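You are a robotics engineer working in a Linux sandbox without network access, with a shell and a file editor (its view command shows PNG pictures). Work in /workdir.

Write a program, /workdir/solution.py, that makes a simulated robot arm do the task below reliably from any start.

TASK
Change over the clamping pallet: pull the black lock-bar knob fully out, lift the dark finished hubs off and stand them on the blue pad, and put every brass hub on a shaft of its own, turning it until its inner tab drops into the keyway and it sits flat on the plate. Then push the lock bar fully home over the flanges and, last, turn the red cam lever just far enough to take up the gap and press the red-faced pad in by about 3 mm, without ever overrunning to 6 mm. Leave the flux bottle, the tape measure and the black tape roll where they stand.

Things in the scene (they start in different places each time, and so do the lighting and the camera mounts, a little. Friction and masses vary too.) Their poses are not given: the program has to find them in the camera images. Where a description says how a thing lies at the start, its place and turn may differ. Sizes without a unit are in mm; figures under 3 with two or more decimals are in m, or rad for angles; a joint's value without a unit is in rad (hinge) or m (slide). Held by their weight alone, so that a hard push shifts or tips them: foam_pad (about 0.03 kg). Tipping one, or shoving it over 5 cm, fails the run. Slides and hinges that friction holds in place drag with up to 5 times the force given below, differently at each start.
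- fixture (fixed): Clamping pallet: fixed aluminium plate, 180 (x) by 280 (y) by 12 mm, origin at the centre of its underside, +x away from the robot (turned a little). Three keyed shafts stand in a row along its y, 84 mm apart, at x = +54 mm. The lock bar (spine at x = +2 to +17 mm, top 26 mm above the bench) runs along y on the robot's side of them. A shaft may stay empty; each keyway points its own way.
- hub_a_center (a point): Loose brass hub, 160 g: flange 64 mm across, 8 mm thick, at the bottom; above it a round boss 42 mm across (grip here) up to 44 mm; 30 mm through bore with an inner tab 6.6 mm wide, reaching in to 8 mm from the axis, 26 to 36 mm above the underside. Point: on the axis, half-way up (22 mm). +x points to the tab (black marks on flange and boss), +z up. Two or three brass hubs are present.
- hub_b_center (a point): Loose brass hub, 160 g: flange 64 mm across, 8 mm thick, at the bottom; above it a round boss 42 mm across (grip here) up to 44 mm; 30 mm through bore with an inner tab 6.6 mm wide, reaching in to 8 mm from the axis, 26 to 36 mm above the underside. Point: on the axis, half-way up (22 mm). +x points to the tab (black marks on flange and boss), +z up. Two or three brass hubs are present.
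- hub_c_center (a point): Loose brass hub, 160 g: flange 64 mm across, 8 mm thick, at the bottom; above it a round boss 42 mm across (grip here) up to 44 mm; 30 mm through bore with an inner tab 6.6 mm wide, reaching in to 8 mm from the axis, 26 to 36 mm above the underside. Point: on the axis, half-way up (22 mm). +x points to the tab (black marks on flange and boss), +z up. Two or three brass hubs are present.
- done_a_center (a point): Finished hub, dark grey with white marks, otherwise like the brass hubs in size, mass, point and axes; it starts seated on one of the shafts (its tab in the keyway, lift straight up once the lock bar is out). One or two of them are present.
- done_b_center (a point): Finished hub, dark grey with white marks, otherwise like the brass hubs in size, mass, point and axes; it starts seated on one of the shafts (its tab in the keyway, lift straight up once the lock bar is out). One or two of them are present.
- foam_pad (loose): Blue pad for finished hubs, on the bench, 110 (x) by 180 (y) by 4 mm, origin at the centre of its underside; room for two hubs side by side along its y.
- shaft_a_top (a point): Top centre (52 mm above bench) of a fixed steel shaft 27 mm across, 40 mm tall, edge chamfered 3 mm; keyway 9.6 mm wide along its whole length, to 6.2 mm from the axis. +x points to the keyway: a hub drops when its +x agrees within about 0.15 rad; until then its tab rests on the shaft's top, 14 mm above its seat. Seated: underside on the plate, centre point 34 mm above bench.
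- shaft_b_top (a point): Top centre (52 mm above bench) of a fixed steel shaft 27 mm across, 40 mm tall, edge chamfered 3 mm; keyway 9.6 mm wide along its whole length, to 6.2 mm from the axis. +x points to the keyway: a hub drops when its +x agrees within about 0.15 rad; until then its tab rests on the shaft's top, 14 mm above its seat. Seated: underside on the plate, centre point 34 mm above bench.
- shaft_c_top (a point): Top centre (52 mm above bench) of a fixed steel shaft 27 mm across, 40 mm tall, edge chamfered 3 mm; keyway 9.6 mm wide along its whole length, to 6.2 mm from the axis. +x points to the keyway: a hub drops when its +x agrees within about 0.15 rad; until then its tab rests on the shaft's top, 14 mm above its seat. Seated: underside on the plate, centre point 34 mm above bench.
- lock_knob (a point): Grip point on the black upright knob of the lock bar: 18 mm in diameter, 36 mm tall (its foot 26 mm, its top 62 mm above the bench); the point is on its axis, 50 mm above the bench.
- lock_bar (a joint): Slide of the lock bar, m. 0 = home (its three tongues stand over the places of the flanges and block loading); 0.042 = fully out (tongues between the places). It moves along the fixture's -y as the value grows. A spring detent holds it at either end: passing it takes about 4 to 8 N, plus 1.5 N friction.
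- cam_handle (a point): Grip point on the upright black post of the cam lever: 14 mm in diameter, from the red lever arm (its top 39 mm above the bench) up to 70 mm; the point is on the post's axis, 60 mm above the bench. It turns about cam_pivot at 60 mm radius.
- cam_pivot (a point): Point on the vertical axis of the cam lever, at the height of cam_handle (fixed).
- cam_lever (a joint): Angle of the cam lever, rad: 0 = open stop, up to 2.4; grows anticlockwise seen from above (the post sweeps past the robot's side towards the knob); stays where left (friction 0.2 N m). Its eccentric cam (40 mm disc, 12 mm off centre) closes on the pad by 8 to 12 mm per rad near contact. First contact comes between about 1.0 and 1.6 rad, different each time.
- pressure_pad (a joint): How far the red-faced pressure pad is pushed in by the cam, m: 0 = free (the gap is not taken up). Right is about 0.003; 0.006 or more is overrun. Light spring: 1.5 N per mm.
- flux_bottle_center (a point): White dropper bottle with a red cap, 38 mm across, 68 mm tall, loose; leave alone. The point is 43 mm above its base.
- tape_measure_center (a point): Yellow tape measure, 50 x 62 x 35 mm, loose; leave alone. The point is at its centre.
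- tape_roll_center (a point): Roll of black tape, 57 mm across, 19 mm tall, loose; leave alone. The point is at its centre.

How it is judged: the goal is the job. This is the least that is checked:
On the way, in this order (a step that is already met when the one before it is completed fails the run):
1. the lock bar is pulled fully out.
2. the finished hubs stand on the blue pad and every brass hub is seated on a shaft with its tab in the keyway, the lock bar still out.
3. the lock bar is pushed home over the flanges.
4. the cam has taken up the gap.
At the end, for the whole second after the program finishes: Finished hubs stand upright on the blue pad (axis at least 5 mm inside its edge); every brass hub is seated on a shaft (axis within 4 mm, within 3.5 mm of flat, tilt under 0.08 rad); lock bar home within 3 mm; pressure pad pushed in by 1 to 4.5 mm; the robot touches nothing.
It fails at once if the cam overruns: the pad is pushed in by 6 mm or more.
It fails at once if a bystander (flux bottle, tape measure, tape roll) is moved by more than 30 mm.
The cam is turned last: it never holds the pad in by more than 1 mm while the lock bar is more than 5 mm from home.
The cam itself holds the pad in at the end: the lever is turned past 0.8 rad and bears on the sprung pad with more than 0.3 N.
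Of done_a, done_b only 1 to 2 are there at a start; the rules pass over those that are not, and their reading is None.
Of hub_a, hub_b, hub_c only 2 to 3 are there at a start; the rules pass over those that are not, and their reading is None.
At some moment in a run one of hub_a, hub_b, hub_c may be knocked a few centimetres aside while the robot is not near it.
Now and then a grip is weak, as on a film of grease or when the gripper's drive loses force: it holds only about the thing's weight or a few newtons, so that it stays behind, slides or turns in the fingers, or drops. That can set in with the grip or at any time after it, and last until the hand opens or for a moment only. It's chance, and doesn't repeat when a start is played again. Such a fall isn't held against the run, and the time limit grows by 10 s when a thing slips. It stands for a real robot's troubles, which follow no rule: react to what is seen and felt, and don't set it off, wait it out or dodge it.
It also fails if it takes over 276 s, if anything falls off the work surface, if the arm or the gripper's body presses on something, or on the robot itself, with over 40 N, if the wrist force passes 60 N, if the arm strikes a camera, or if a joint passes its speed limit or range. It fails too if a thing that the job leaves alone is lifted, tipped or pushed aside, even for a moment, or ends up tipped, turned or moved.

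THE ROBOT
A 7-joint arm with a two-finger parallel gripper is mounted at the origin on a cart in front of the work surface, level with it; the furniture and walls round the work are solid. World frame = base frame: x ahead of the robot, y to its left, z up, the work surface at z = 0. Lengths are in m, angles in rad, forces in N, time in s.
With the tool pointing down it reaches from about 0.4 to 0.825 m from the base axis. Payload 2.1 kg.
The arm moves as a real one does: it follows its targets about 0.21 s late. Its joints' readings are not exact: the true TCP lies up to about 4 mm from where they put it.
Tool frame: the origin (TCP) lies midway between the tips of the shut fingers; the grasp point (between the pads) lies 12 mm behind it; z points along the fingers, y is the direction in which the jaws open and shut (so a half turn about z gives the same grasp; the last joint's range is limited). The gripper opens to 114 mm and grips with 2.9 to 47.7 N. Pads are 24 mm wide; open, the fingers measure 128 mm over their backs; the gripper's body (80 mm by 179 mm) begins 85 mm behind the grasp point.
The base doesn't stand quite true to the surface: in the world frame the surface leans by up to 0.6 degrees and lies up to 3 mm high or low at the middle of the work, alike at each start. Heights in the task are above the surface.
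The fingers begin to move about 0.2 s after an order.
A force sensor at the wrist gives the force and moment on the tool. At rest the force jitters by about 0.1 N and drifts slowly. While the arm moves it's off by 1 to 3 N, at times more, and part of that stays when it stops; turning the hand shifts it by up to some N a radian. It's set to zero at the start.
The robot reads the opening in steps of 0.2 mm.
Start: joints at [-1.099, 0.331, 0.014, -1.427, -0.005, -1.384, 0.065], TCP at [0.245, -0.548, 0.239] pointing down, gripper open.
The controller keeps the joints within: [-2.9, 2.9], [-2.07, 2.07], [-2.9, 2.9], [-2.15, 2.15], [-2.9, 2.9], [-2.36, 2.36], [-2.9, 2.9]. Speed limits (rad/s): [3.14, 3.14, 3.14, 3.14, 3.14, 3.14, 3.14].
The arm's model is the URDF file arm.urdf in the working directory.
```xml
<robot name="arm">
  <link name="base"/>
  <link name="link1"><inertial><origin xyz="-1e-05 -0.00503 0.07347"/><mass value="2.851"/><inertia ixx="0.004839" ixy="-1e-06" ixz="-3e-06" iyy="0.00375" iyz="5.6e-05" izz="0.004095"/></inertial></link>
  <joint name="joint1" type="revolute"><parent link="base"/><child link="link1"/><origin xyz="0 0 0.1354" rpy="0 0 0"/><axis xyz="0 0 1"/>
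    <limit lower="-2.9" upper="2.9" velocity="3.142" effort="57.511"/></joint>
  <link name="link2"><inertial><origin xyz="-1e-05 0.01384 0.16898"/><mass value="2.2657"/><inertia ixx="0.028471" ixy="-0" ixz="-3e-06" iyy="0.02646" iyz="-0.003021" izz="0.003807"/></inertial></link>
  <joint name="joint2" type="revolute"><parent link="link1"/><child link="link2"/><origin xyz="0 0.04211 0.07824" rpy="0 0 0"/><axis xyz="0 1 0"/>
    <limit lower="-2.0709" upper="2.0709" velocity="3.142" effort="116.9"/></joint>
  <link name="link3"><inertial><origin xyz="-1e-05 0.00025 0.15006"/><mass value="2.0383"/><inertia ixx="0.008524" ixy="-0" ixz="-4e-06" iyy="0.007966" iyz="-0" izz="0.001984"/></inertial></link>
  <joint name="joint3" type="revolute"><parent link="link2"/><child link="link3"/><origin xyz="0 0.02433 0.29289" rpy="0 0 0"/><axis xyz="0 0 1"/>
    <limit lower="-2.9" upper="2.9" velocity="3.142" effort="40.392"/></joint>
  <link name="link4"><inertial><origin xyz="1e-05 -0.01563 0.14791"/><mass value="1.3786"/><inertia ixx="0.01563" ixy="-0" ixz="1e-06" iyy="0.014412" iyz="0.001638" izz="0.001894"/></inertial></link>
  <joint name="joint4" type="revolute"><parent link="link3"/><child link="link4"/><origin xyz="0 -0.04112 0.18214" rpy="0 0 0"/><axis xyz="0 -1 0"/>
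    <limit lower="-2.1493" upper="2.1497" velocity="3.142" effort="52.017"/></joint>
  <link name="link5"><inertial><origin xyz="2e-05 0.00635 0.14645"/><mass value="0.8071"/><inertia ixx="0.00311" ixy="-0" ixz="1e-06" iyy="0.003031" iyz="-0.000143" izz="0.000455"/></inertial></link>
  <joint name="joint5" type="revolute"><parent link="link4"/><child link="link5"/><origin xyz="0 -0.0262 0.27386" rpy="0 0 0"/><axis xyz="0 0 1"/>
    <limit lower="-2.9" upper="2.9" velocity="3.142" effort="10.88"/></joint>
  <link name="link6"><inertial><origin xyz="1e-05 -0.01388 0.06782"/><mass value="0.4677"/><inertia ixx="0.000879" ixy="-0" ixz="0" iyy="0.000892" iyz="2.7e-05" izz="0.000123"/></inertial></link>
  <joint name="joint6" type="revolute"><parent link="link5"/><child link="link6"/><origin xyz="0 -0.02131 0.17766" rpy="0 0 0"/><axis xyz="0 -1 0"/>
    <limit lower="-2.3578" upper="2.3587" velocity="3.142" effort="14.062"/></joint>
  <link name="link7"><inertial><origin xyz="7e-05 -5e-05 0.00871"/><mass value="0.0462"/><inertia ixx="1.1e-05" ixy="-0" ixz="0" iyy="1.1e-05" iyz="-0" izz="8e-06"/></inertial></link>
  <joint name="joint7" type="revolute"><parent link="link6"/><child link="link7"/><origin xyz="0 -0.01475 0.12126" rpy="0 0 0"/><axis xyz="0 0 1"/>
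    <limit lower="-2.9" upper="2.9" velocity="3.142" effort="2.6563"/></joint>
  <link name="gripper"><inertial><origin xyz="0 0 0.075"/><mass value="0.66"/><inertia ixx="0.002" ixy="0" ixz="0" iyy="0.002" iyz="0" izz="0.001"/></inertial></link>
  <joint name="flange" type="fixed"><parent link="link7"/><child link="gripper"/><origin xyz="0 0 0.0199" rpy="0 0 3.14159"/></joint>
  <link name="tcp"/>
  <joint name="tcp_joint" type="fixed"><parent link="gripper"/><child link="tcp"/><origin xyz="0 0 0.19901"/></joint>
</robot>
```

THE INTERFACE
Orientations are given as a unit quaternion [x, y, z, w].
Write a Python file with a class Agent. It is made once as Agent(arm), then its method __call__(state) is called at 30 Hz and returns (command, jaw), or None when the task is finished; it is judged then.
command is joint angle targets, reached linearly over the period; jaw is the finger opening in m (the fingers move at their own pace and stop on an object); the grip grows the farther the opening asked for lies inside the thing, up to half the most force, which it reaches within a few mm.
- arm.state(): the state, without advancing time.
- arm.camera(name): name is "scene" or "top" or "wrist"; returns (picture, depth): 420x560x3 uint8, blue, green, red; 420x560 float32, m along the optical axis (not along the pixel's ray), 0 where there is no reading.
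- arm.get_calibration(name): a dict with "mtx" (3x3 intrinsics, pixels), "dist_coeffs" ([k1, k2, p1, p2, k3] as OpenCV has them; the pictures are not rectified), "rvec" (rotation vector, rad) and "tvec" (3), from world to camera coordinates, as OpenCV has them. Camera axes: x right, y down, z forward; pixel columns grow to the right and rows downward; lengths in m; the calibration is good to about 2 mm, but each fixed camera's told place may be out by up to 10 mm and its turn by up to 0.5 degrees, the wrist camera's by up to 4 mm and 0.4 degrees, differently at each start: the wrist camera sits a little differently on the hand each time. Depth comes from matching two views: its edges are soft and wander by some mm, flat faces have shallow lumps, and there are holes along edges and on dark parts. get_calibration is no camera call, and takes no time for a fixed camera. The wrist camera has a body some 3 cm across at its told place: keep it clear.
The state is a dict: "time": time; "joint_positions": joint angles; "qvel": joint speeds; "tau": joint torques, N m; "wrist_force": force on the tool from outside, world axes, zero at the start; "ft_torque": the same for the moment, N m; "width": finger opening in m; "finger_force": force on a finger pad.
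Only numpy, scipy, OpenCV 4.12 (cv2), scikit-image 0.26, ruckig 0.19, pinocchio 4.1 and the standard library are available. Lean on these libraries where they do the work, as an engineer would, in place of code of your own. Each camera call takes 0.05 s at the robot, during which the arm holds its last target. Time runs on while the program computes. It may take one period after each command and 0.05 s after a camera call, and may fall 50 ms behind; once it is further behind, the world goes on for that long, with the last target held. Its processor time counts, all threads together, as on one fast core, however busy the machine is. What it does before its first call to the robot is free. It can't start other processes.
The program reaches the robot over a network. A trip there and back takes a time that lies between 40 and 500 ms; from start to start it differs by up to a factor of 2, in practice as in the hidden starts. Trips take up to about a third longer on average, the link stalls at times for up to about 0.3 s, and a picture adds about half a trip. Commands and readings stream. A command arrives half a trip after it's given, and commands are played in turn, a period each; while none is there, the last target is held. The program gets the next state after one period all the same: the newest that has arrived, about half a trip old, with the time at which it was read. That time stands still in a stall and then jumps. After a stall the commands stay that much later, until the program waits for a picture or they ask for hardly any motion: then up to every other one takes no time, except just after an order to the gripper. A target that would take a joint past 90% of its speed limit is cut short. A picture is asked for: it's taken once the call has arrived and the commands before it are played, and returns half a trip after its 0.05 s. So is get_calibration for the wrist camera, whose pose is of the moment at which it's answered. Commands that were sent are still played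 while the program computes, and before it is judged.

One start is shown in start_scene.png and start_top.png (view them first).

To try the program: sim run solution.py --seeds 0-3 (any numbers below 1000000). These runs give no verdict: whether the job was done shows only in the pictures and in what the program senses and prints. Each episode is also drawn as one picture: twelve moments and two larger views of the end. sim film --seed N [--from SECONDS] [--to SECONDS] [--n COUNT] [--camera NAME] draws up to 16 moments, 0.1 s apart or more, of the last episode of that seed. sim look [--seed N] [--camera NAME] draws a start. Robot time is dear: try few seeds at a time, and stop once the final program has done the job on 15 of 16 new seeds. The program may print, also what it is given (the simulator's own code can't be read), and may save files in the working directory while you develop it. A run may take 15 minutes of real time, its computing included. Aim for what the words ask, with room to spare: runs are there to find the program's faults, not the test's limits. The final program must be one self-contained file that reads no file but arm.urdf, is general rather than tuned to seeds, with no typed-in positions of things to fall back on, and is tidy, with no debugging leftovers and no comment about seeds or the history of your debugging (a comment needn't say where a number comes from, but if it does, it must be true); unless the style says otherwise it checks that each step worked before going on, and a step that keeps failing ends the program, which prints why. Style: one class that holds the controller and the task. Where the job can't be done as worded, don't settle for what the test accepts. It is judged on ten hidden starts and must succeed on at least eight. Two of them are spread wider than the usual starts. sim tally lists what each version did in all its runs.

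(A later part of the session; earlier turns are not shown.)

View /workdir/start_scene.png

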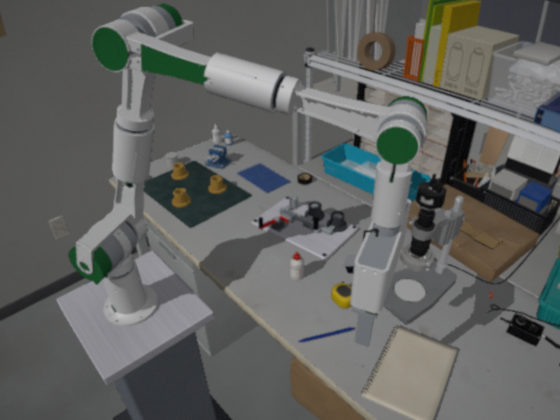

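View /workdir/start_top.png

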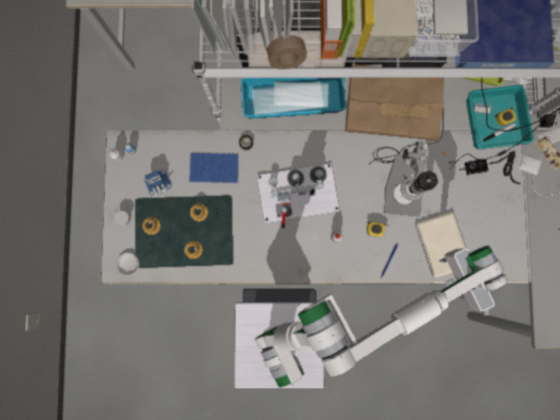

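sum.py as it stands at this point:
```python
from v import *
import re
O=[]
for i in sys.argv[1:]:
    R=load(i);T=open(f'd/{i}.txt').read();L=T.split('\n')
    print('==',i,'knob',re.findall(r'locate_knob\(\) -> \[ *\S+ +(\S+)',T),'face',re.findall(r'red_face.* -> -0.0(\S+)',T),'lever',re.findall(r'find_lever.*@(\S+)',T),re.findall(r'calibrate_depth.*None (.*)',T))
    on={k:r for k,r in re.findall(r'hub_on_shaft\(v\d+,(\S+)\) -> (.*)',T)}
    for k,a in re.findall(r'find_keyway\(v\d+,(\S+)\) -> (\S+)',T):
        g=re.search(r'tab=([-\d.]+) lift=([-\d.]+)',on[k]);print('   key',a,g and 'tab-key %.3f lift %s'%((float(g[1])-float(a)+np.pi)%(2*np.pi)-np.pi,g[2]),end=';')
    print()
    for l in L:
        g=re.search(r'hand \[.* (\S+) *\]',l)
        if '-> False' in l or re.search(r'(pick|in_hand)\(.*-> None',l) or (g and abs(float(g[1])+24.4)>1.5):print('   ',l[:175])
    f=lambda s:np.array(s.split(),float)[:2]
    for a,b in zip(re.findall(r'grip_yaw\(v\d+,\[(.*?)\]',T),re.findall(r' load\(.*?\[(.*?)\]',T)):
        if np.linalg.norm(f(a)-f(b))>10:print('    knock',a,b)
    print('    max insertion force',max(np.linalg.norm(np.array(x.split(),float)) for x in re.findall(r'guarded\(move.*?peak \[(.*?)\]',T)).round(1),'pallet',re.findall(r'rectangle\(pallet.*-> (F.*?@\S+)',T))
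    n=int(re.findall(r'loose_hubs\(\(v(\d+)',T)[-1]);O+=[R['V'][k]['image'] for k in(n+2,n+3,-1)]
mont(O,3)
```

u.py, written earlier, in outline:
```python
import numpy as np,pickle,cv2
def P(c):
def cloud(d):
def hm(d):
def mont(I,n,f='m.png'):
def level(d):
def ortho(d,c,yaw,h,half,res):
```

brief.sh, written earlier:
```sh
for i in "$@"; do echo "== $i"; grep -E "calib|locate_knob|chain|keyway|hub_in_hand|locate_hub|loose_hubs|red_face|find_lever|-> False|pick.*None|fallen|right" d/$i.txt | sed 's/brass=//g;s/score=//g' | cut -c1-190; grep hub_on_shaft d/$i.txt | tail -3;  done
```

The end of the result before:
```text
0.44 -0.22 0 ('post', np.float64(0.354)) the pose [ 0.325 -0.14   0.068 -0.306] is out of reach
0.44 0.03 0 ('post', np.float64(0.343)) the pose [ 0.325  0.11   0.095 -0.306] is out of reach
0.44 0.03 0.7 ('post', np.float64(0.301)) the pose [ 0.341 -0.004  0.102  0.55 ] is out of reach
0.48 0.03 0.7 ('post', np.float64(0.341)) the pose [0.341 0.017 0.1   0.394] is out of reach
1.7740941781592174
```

```bash
cd /workdir; rm -rf old; mkdir old; mv d/[0-9]* old/; cat solution.py hooks.py > dev.py; md5sum solution.py; time sim run dev.py --seeds 300-307 | grep -v drawn; ids=$(ls d/*.txt | tr -dc '0-9\n'); python3 sum.py $(echo "$ids" | tail -4); cp m.png m2.png; python3 sum.py $(echo "$ids" | head -4)
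python3 - <<'E'
from u import *
import glob
mont([cv2.imread(glob.glob(f'pics/film_*_{s}.png')[0])[675:] [::1,::1] for s in range(300,308)],2)
E
```

View /workdir/m.png

```text
168b118ad186b37feec3a0d241201261  solution.py
seed 300: ran (168.56 s, 2.27 s of it while the program computed)
  peaks (forces smoothed over 0.04 s; joint_speed as a share of its limit): {'wrist_N': 21.83, 'joint_speed': 0.46}
  printed:
    id 58830
    Done: the pressure pad is pushed in by 3.2 mm.
seed 301: ran (182.27 s, 2.67 s of it while the program computed)
  peaks (forces smoothed over 0.04 s; joint_speed as a share of its limit): {'wrist_N': 21.63, 'joint_speed': 0.45}
  printed:
    id 60339
    Done: the pressure pad is pushed in by 2.9 mm.
seed 302: ran (174.62 s, 2.51 s of it while the program computed)
  peaks (forces smoothed over 0.04 s; joint_speed as a share of its limit): {'wrist_N': 24.19, 'joint_speed': 0.51}
  printed:
    id 71914
    Done: the pressure pad is pushed in by 2.8 mm.
seed 303: ran (161.22 s, 2.43 s of it while the program computed)
  peaks (forces smoothed over 0.04 s; joint_speed as a share of its limit): {'wrist_N': 20.62, 'joint_speed': 0.58}
  printed:
    id 63842
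    Done: the pressure pad is pushed in by 2.8 mm.
seed 304: ran (145.87 s, 2.28 s of it while the program computed)
  peaks (forces smoothed over 0.04 s; joint_speed as a share of its limit): {'wrist_N': 21.4, 'joint_speed': 0.46}
  printed:
    id 66047
    Done: the pressure pad is pushed in by 2.8 mm.
seed 305: ran (178.19 s, 2.57 s of it while the program computed)
  peaks (forces smoothed over 0.04 s; joint_speed as a share of its limit): {'wrist_N': 26.17, 'joint_speed': 0.45}
  printed:
    id 53804
    Done: the pressure pad is pushed in by 2.8 mm.
seed 306: ran (160.73 s, 2.43 s of it while the program computed)
  peaks (forces smoothed over 0.04 s; joint_speed as a share of its limit): {'wrist_N': 28.21, 'joint_speed': 0.46}
  printed:
    id 63670
    Done: the pressure pad is pushed in by 3.0 mm.
seed 307: ran (180.36 s, 2.52 s of it while the program computed)
  peaks (forces smoothed over 0.04 s; joint_speed as a share of its limit): {'wrist_N': 14.55, 'joint_speed': 0.45}
  printed:
    id 65089
    Done: the pressure pad is pushed in by 2.7 mm.
8 run
== 63842 knob ['-50.5', '-50.1', '-92.3', '-92.1', '-50.3'] face ['319', '318', '319', '293', '290', '291'] lever ['2.652', '-2.214'] ['([  73.3  -24.  -178.3],1.0065)']
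   key 2.9956 tab-key -0.003 lift -0.0004;   key 2.5867 tab-key -0.034 lift -0.0003;
      82.0 hub_in_hand(v24) -> {top=[ 570.9 -122.7  145. ] brass=True score=0.2632 tilt=0.0361 tab=3.2990} s0.26 hand [ -0.1  -0.3 -22.4]
    knock 383.1 388.4  38.8 408.1 358.1  35.4
    max insertion force 3.6 pallet ['F[ 519.  -111.     0.2]@-0.211']
== 65089 knob ['-50.2', '-50.2', '-92.6', '-92.4', '-50.3'] face ['320', '320', '321', '297', '291', '293'] lever ['2.825', '-2.031'] ['([  72.6  -26.3 -180. ],1.0054)']
   key 2.2630 tab-key -0.016 lift -0.0003;   key -2.9602 tab-key -0.003 lift -0.0004;   key -2.9305 tab-key 0.006 lift -0.0002;
    max insertion force 4.4 pallet ['F[ 522.  -144.    -0.1]@-0.411']
== 66047 knob ['-50.', '-50.2', '-91.9', '-92.1', '-50.1'] face ['318', '319', '311', '291', '290', '291'] lever ['2.914', '-2.010'] ['([  72.4  -20.  -179.8],1.0025)']
   key 3.0876 tab-key -0.001 lift -0.0004;   key 2.3123 tab-key -0.012 lift -0.0002;
    max insertion force 3.7 pallet ['F[522.    0.   -1.9]@-0.251']
== 71914 knob ['-50.3', '-50.1', '-92.2', '-92.1', '-50.2'] face ['318', '318', '313', '291', '289', '290'] lever ['2.946', '-1.996'] ['([  78.9  -22.4 -178.5],0.9985)']
   key 2.8480 tab-key -0.024 lift -0.0003;   key -2.9560 tab-key -0.019 lift -0.0005;   key -2.6450 tab-key -0.006 lift -0.0003;
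    max insertion force 4.2 pallet ['F[585.  -24.   -4.2]@-0.011']
== 53804 knob ['-50.3', '-50.4', '-92.4', '-92.6', '-50.4'] face ['319', '317', '318', '308', '292', '289', '292'] lever ['2.786', '-1.985'] ['([  74.2  -23.3 -180.5],1.0031)']
   key 3.0384 tab-key -0.014 lift -0.0001;   key -2.7862 tab-key 0.001 lift -0.0002;   key 2.8459 tab-key -0.029 lift -0.0002;
    knock 501.3 423.2  38.2 454.8 394.5  35.6
    max insertion force 4.2 pallet ['F[567.  -42.   -2.6]@0.189']
== 58830 knob ['-50.2', '-50.', '-92.1', '-92.1', '-50.2'] face ['319', '319', '319', '294', '288', '287'] lever ['2.675', '-2.164'] ['([  76.5  -24.2 -177.8],0.9997)']
   key 2.6391 tab-key 0.006 lift -0.0004;   key 2.5815 tab-key -0.012 lift -0.0003;
    max insertion force 4.0 pallet ['F[618.  -30.   -3.8]@-0.411']
== 60339 knob ['-50.4', '-50.4', '-92.1', '-92.2', '-50.3'] face ['316', '317', '288', '288'] lever ['2.949', '-2.222'] ['([  76.5  -21.2 -179.8],1.0029)']
   key -2.7222 tab-key 0.005 lift -0.0003;   key 3.1072 tab-key -0.033 lift -0.0004;   key 3.1268 tab-key -0.019 lift -0.0004;
    max insertion force 3.7 pallet ['F[ 552.  -105.    -1.1]@0.389']
== 63670 knob ['-50.2', '-50.3', '-92.2', '-92.1', '-50.2'] face ['320', '309', '291', '290'] lever ['2.977', '-2.270'] ['([  76.8  -23.5 -179. ],1.0050)']
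   key -2.6852 tab-key 0.034 lift -0.0004;   key 2.6455 tab-key -0.050 lift -0.0005;   key 2.6603 tab-key -0.048 lift -0.0003;
    max insertion force 3.8 pallet ['F[ 540.  -168.     0.2]@-0.091']

real	10m31.500s
user	0m0.047s
sys	0m0.009s
```

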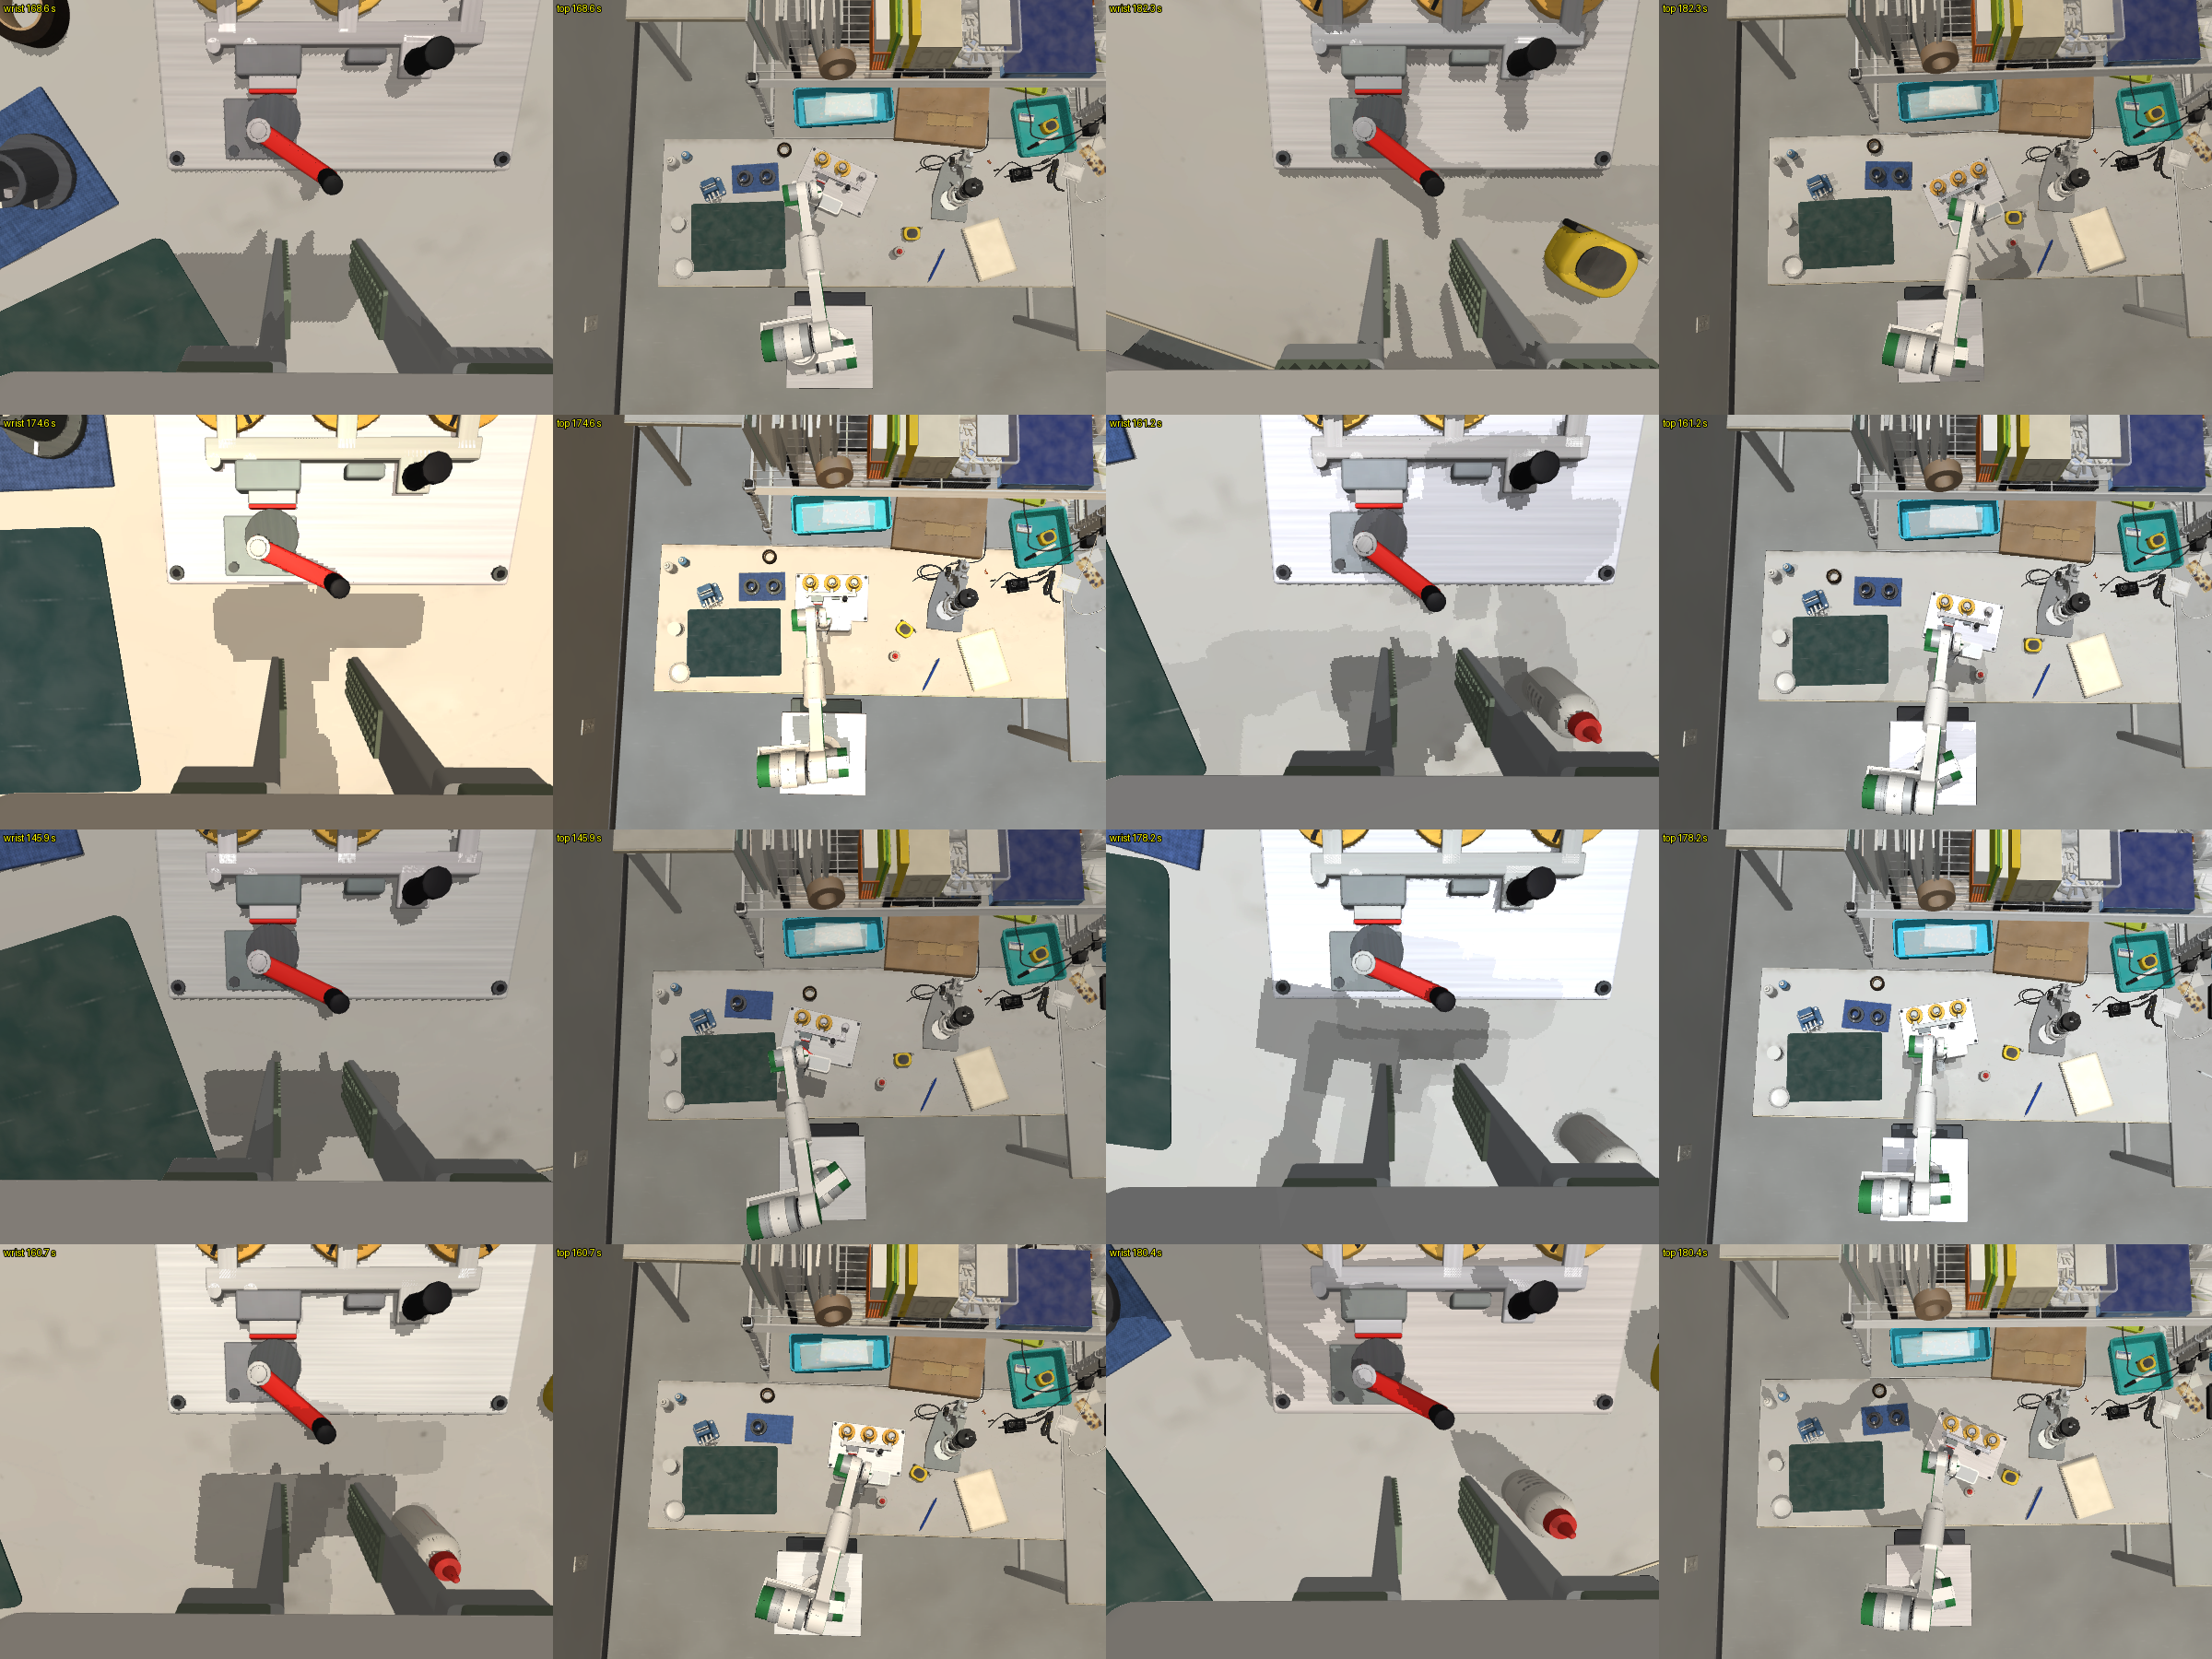

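```bash
cd /workdir; md5sum solution.py; sim run solution.py --seeds 308-315 | grep -v drawn
python3 - <<'E'
from u import *
import glob
mont([cv2.imread(glob.glob(f'pics/film_*_{s}.png')[0])[675:] for s in range(308,316)],2)
E
sim tally
```

View /workdir/m.png

```text
168b118ad186b37feec3a0d241201261  solution.py
seed 308: ran (155.7 s, 2.34 s of it while the program computed)
  peaks (forces smoothed over 0.04 s; joint_speed as a share of its limit): {'wrist_N': 18.81, 'joint_speed': 0.46}
  printed:
    Done: the pressure pad is pushed in by 2.7 mm.
seed 309: ran (183.19 s, 2.17 s of it while the program computed)
  peaks (forces smoothed over 0.04 s; joint_speed as a share of its limit): {'wrist_N': 28.26, 'joint_speed': 0.46}
  printed:
    Done: the pressure pad is pushed in by 2.6 mm.
seed 310: ran (181.23 s, 2.12 s of it while the program computed)
  peaks (forces smoothed over 0.04 s; joint_speed as a share of its limit): {'wrist_N': 27.21, 'joint_speed': 0.46}
  printed:
    Done: the pressure pad is pushed in by 3.0 mm.
seed 311: ran (161.31 s, 2.19 s of it while the program computed)
  peaks (forces smoothed over 0.04 s; joint_speed as a share of its limit): {'wrist_N': 18.45, 'joint_speed': 0.45}
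  printed:
    Done: the pressure pad is pushed in by 2.9 mm.
seed 312: ran (139.6 s, 2.08 s of it while the program computed)
  peaks (forces smoothed over 0.04 s; joint_speed as a share of its limit): {'wrist_N': 12.72, 'joint_speed': 0.46}
  printed:
    Done: the pressure pad is pushed in by 3.0 mm.
seed 313: ran (162.07 s, 2.06 s of it while the program computed)
  peaks (forces smoothed over 0.04 s; joint_speed as a share of its limit): {'wrist_N': 21.04, 'joint_speed': 0.46}
  printed:
    Done: the pressure pad is pushed in by 2.9 mm.
seed 314: ran (148.97 s, 2.02 s of it while the program computed)
  peaks (forces smoothed over 0.04 s; joint_speed as a share of its limit): {'wrist_N': 19.74, 'joint_speed': 0.47}
  printed:
    Done: the pressure pad is pushed in by 2.6 mm.
seed 315: ran (161.62 s, 2.45 s of it while the program computed)
  peaks (forces smoothed over 0.04 s; joint_speed as a share of its limit): {'wrist_N': 24.36, 'joint_speed': 0.42}
  printed:
    Done: the pressure pad is pushed in by 3.0 mm.
8 run
version 1, probe0.py: 1 runs, on seeds 0; peak wrist force 0 N, highest fall 0 mm, largest shift of a thing to be left alone 0 mm
version 2, probe1.py: 2 runs, on seeds 0-1; peak wrist force 1 N, highest fall 0 mm, largest shift of a thing to be left alone 0 mm
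version 3, dev.py: 1 runs, on seeds 0; peak wrist force 16 N, highest fall 0 mm, largest shift of a thing to be left alone 0 mm
version 4, dev.py: 1 runs, on seeds 0; peak wrist force 12 N, highest fall 0 mm, largest shift of a thing to be left alone 0 mm
version 5, dev.py: 4 runs, on seeds 1-4; peak wrist force 26 N, highest fall 0 mm, largest shift of a thing to be left alone 0 mm
version 6, dev.py: 3 runs, on seeds 5-7; peak wrist force 24 N, highest fall 79 mm, largest shift of a thing to be left alone 0 mm
version 7, dev.py: 4 runs, on seeds 100-103; peak wrist force 27 N, highest fall 0 mm, largest shift of a thing to be left alone 0 mm
version 8, dev.py: 8 runs, on seeds 200-207; peak wrist force 32 N, highest fall 0 mm, largest shift of a thing to be left alone 0 mm
version 9, dev.py: 8 runs, on seeds 300-307; peak wrist force 28 N, highest fall 0 mm, largest shift of a thing to be left alone 0 mm
version 10, solution.py as it stands: 8 runs, on seeds 308-315; peak wrist force 28 N, highest fall 0 mm, largest shift of a thing to be left alone 0 mm
```

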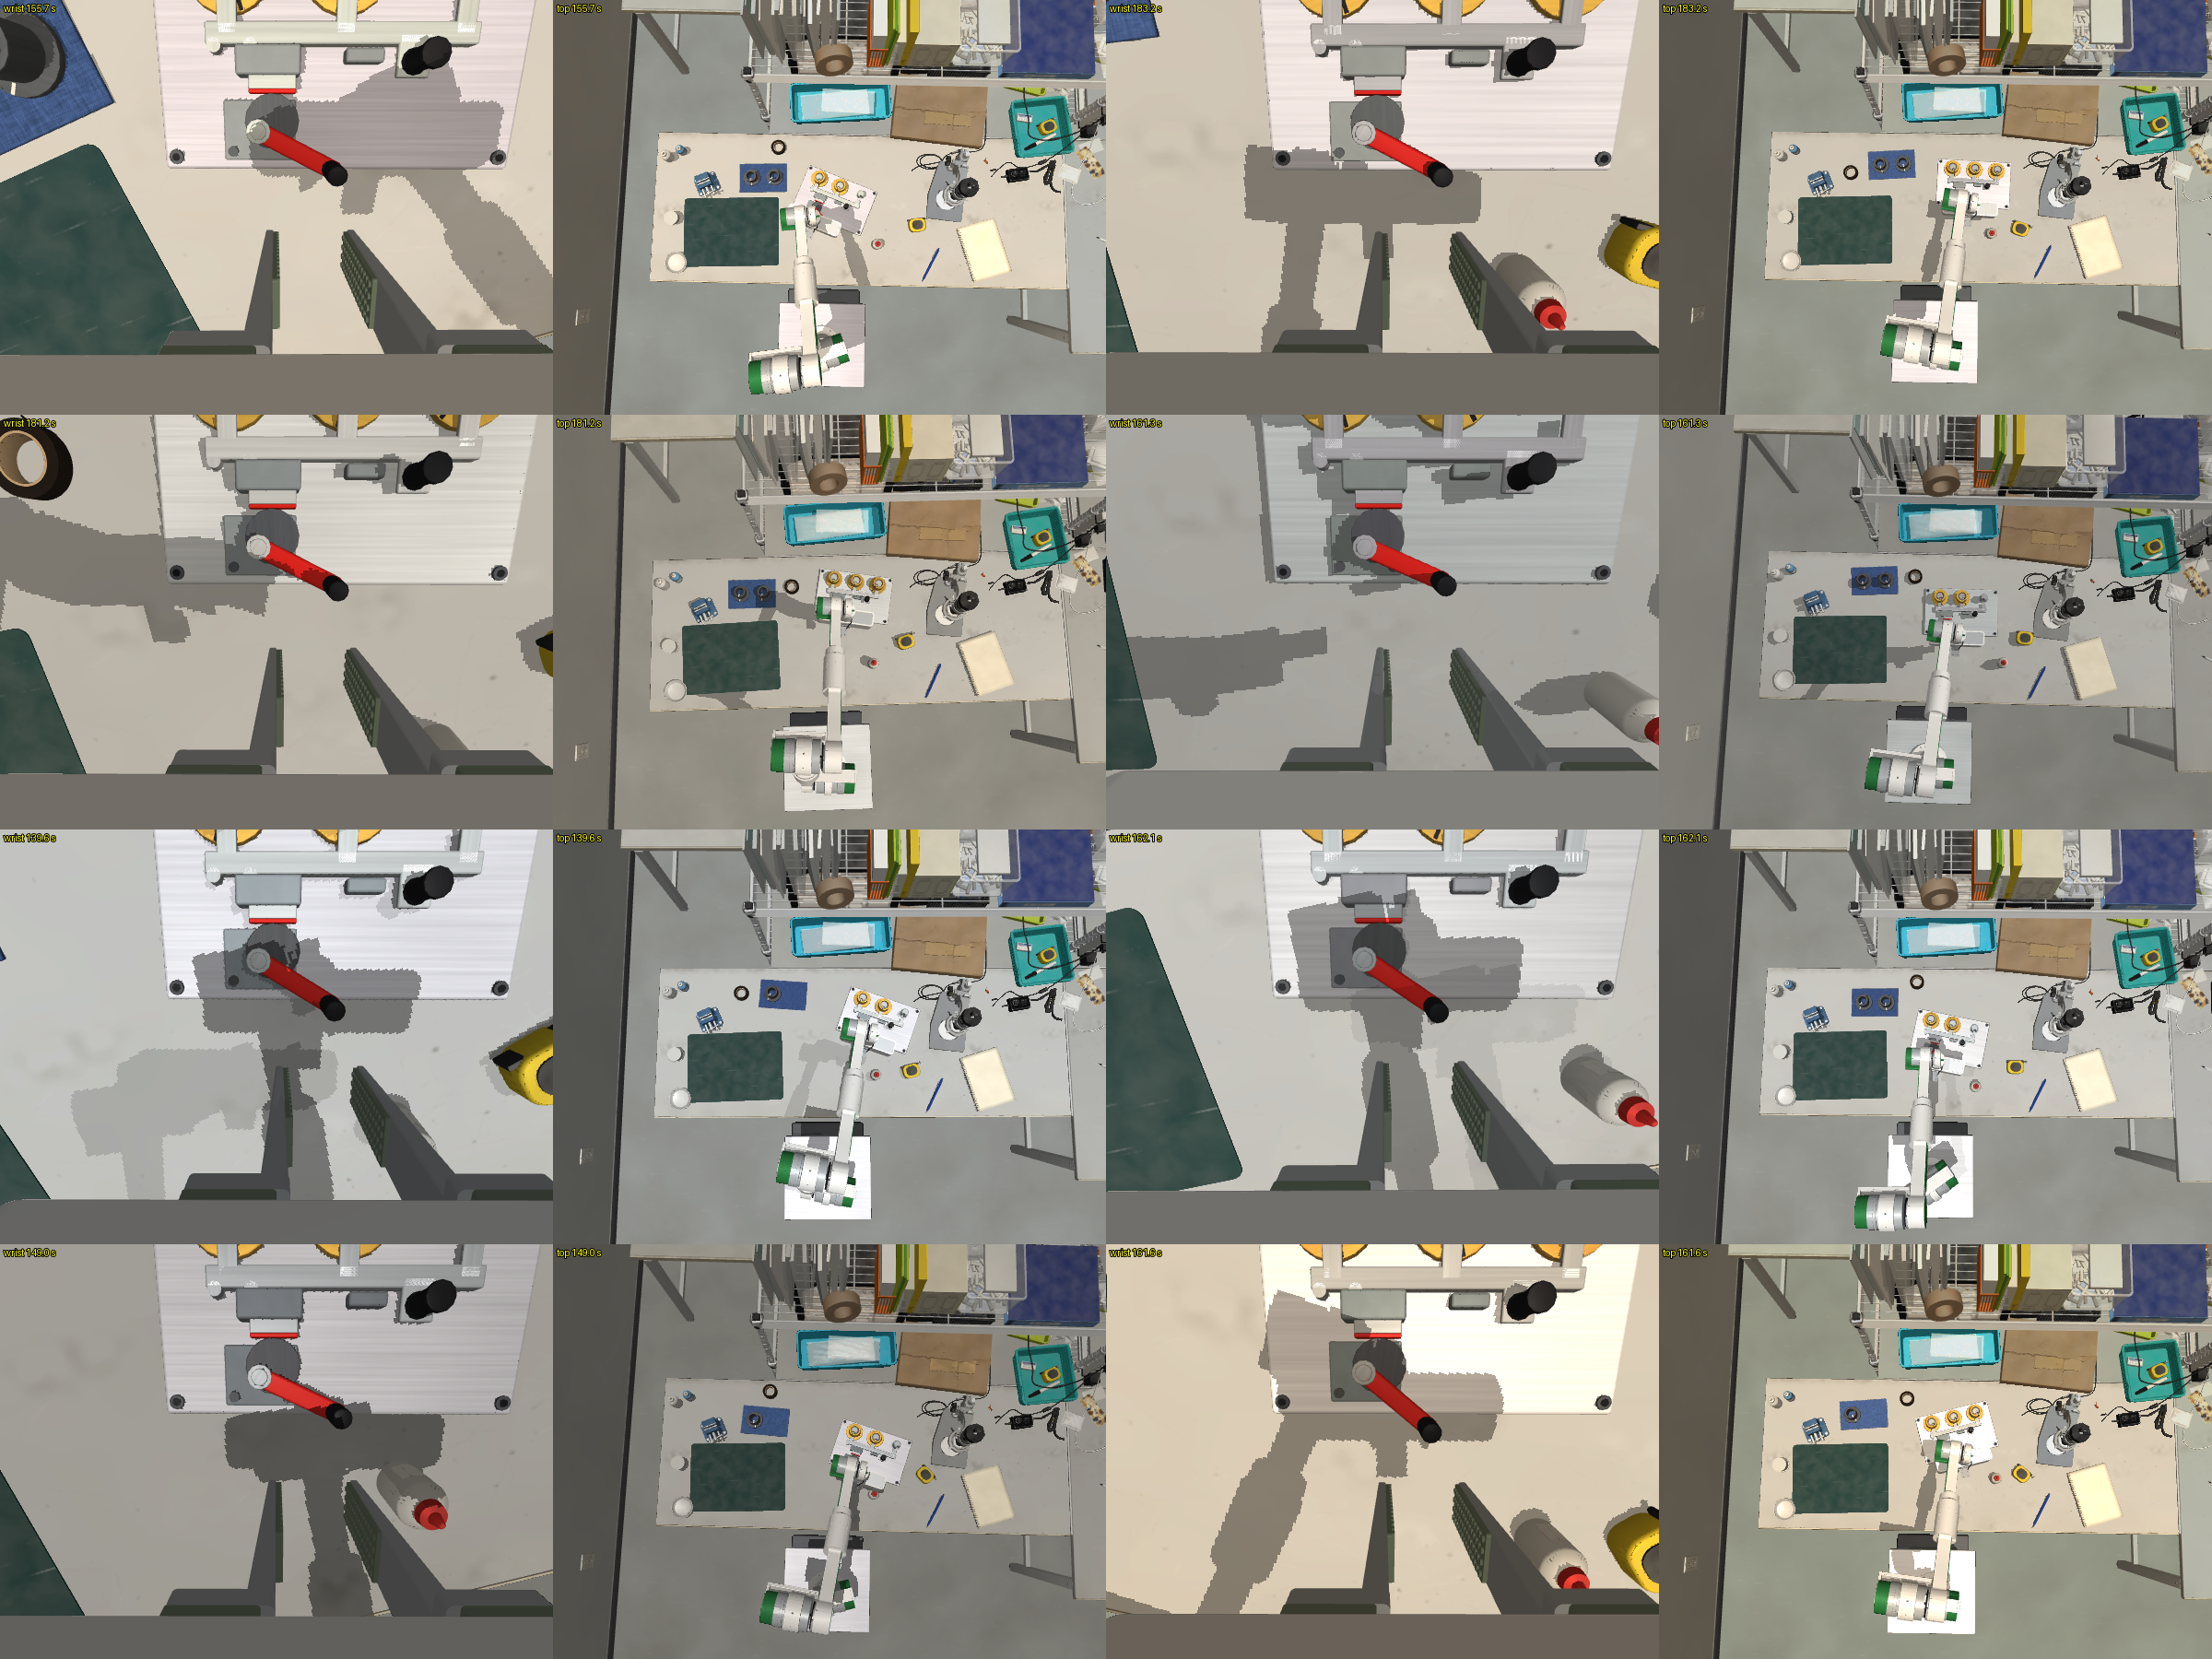

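```bash
cd /workdir; rm -rf d old __pycache__ a[0-9].py probe[01].py dev.py hooks.py touch.py inject.py ed1.py edl.py u.py v.py sum.py brief.sh m.png m2.png; md5sum solution.py; ls; grep -nE "^class |print\(|open\(|seed" solution.py
```

```text
168b118ad186b37feec3a0d241201261  solution.py
arm.urdf
pics
solution.py
start_scene.png
start_top.png
127:class Agent:
168:            print(f"Stopped: {reason}.")
589:        print(f"Done: the pressure pad is pushed in by {1000 * pressed:.1f} mm.")
```

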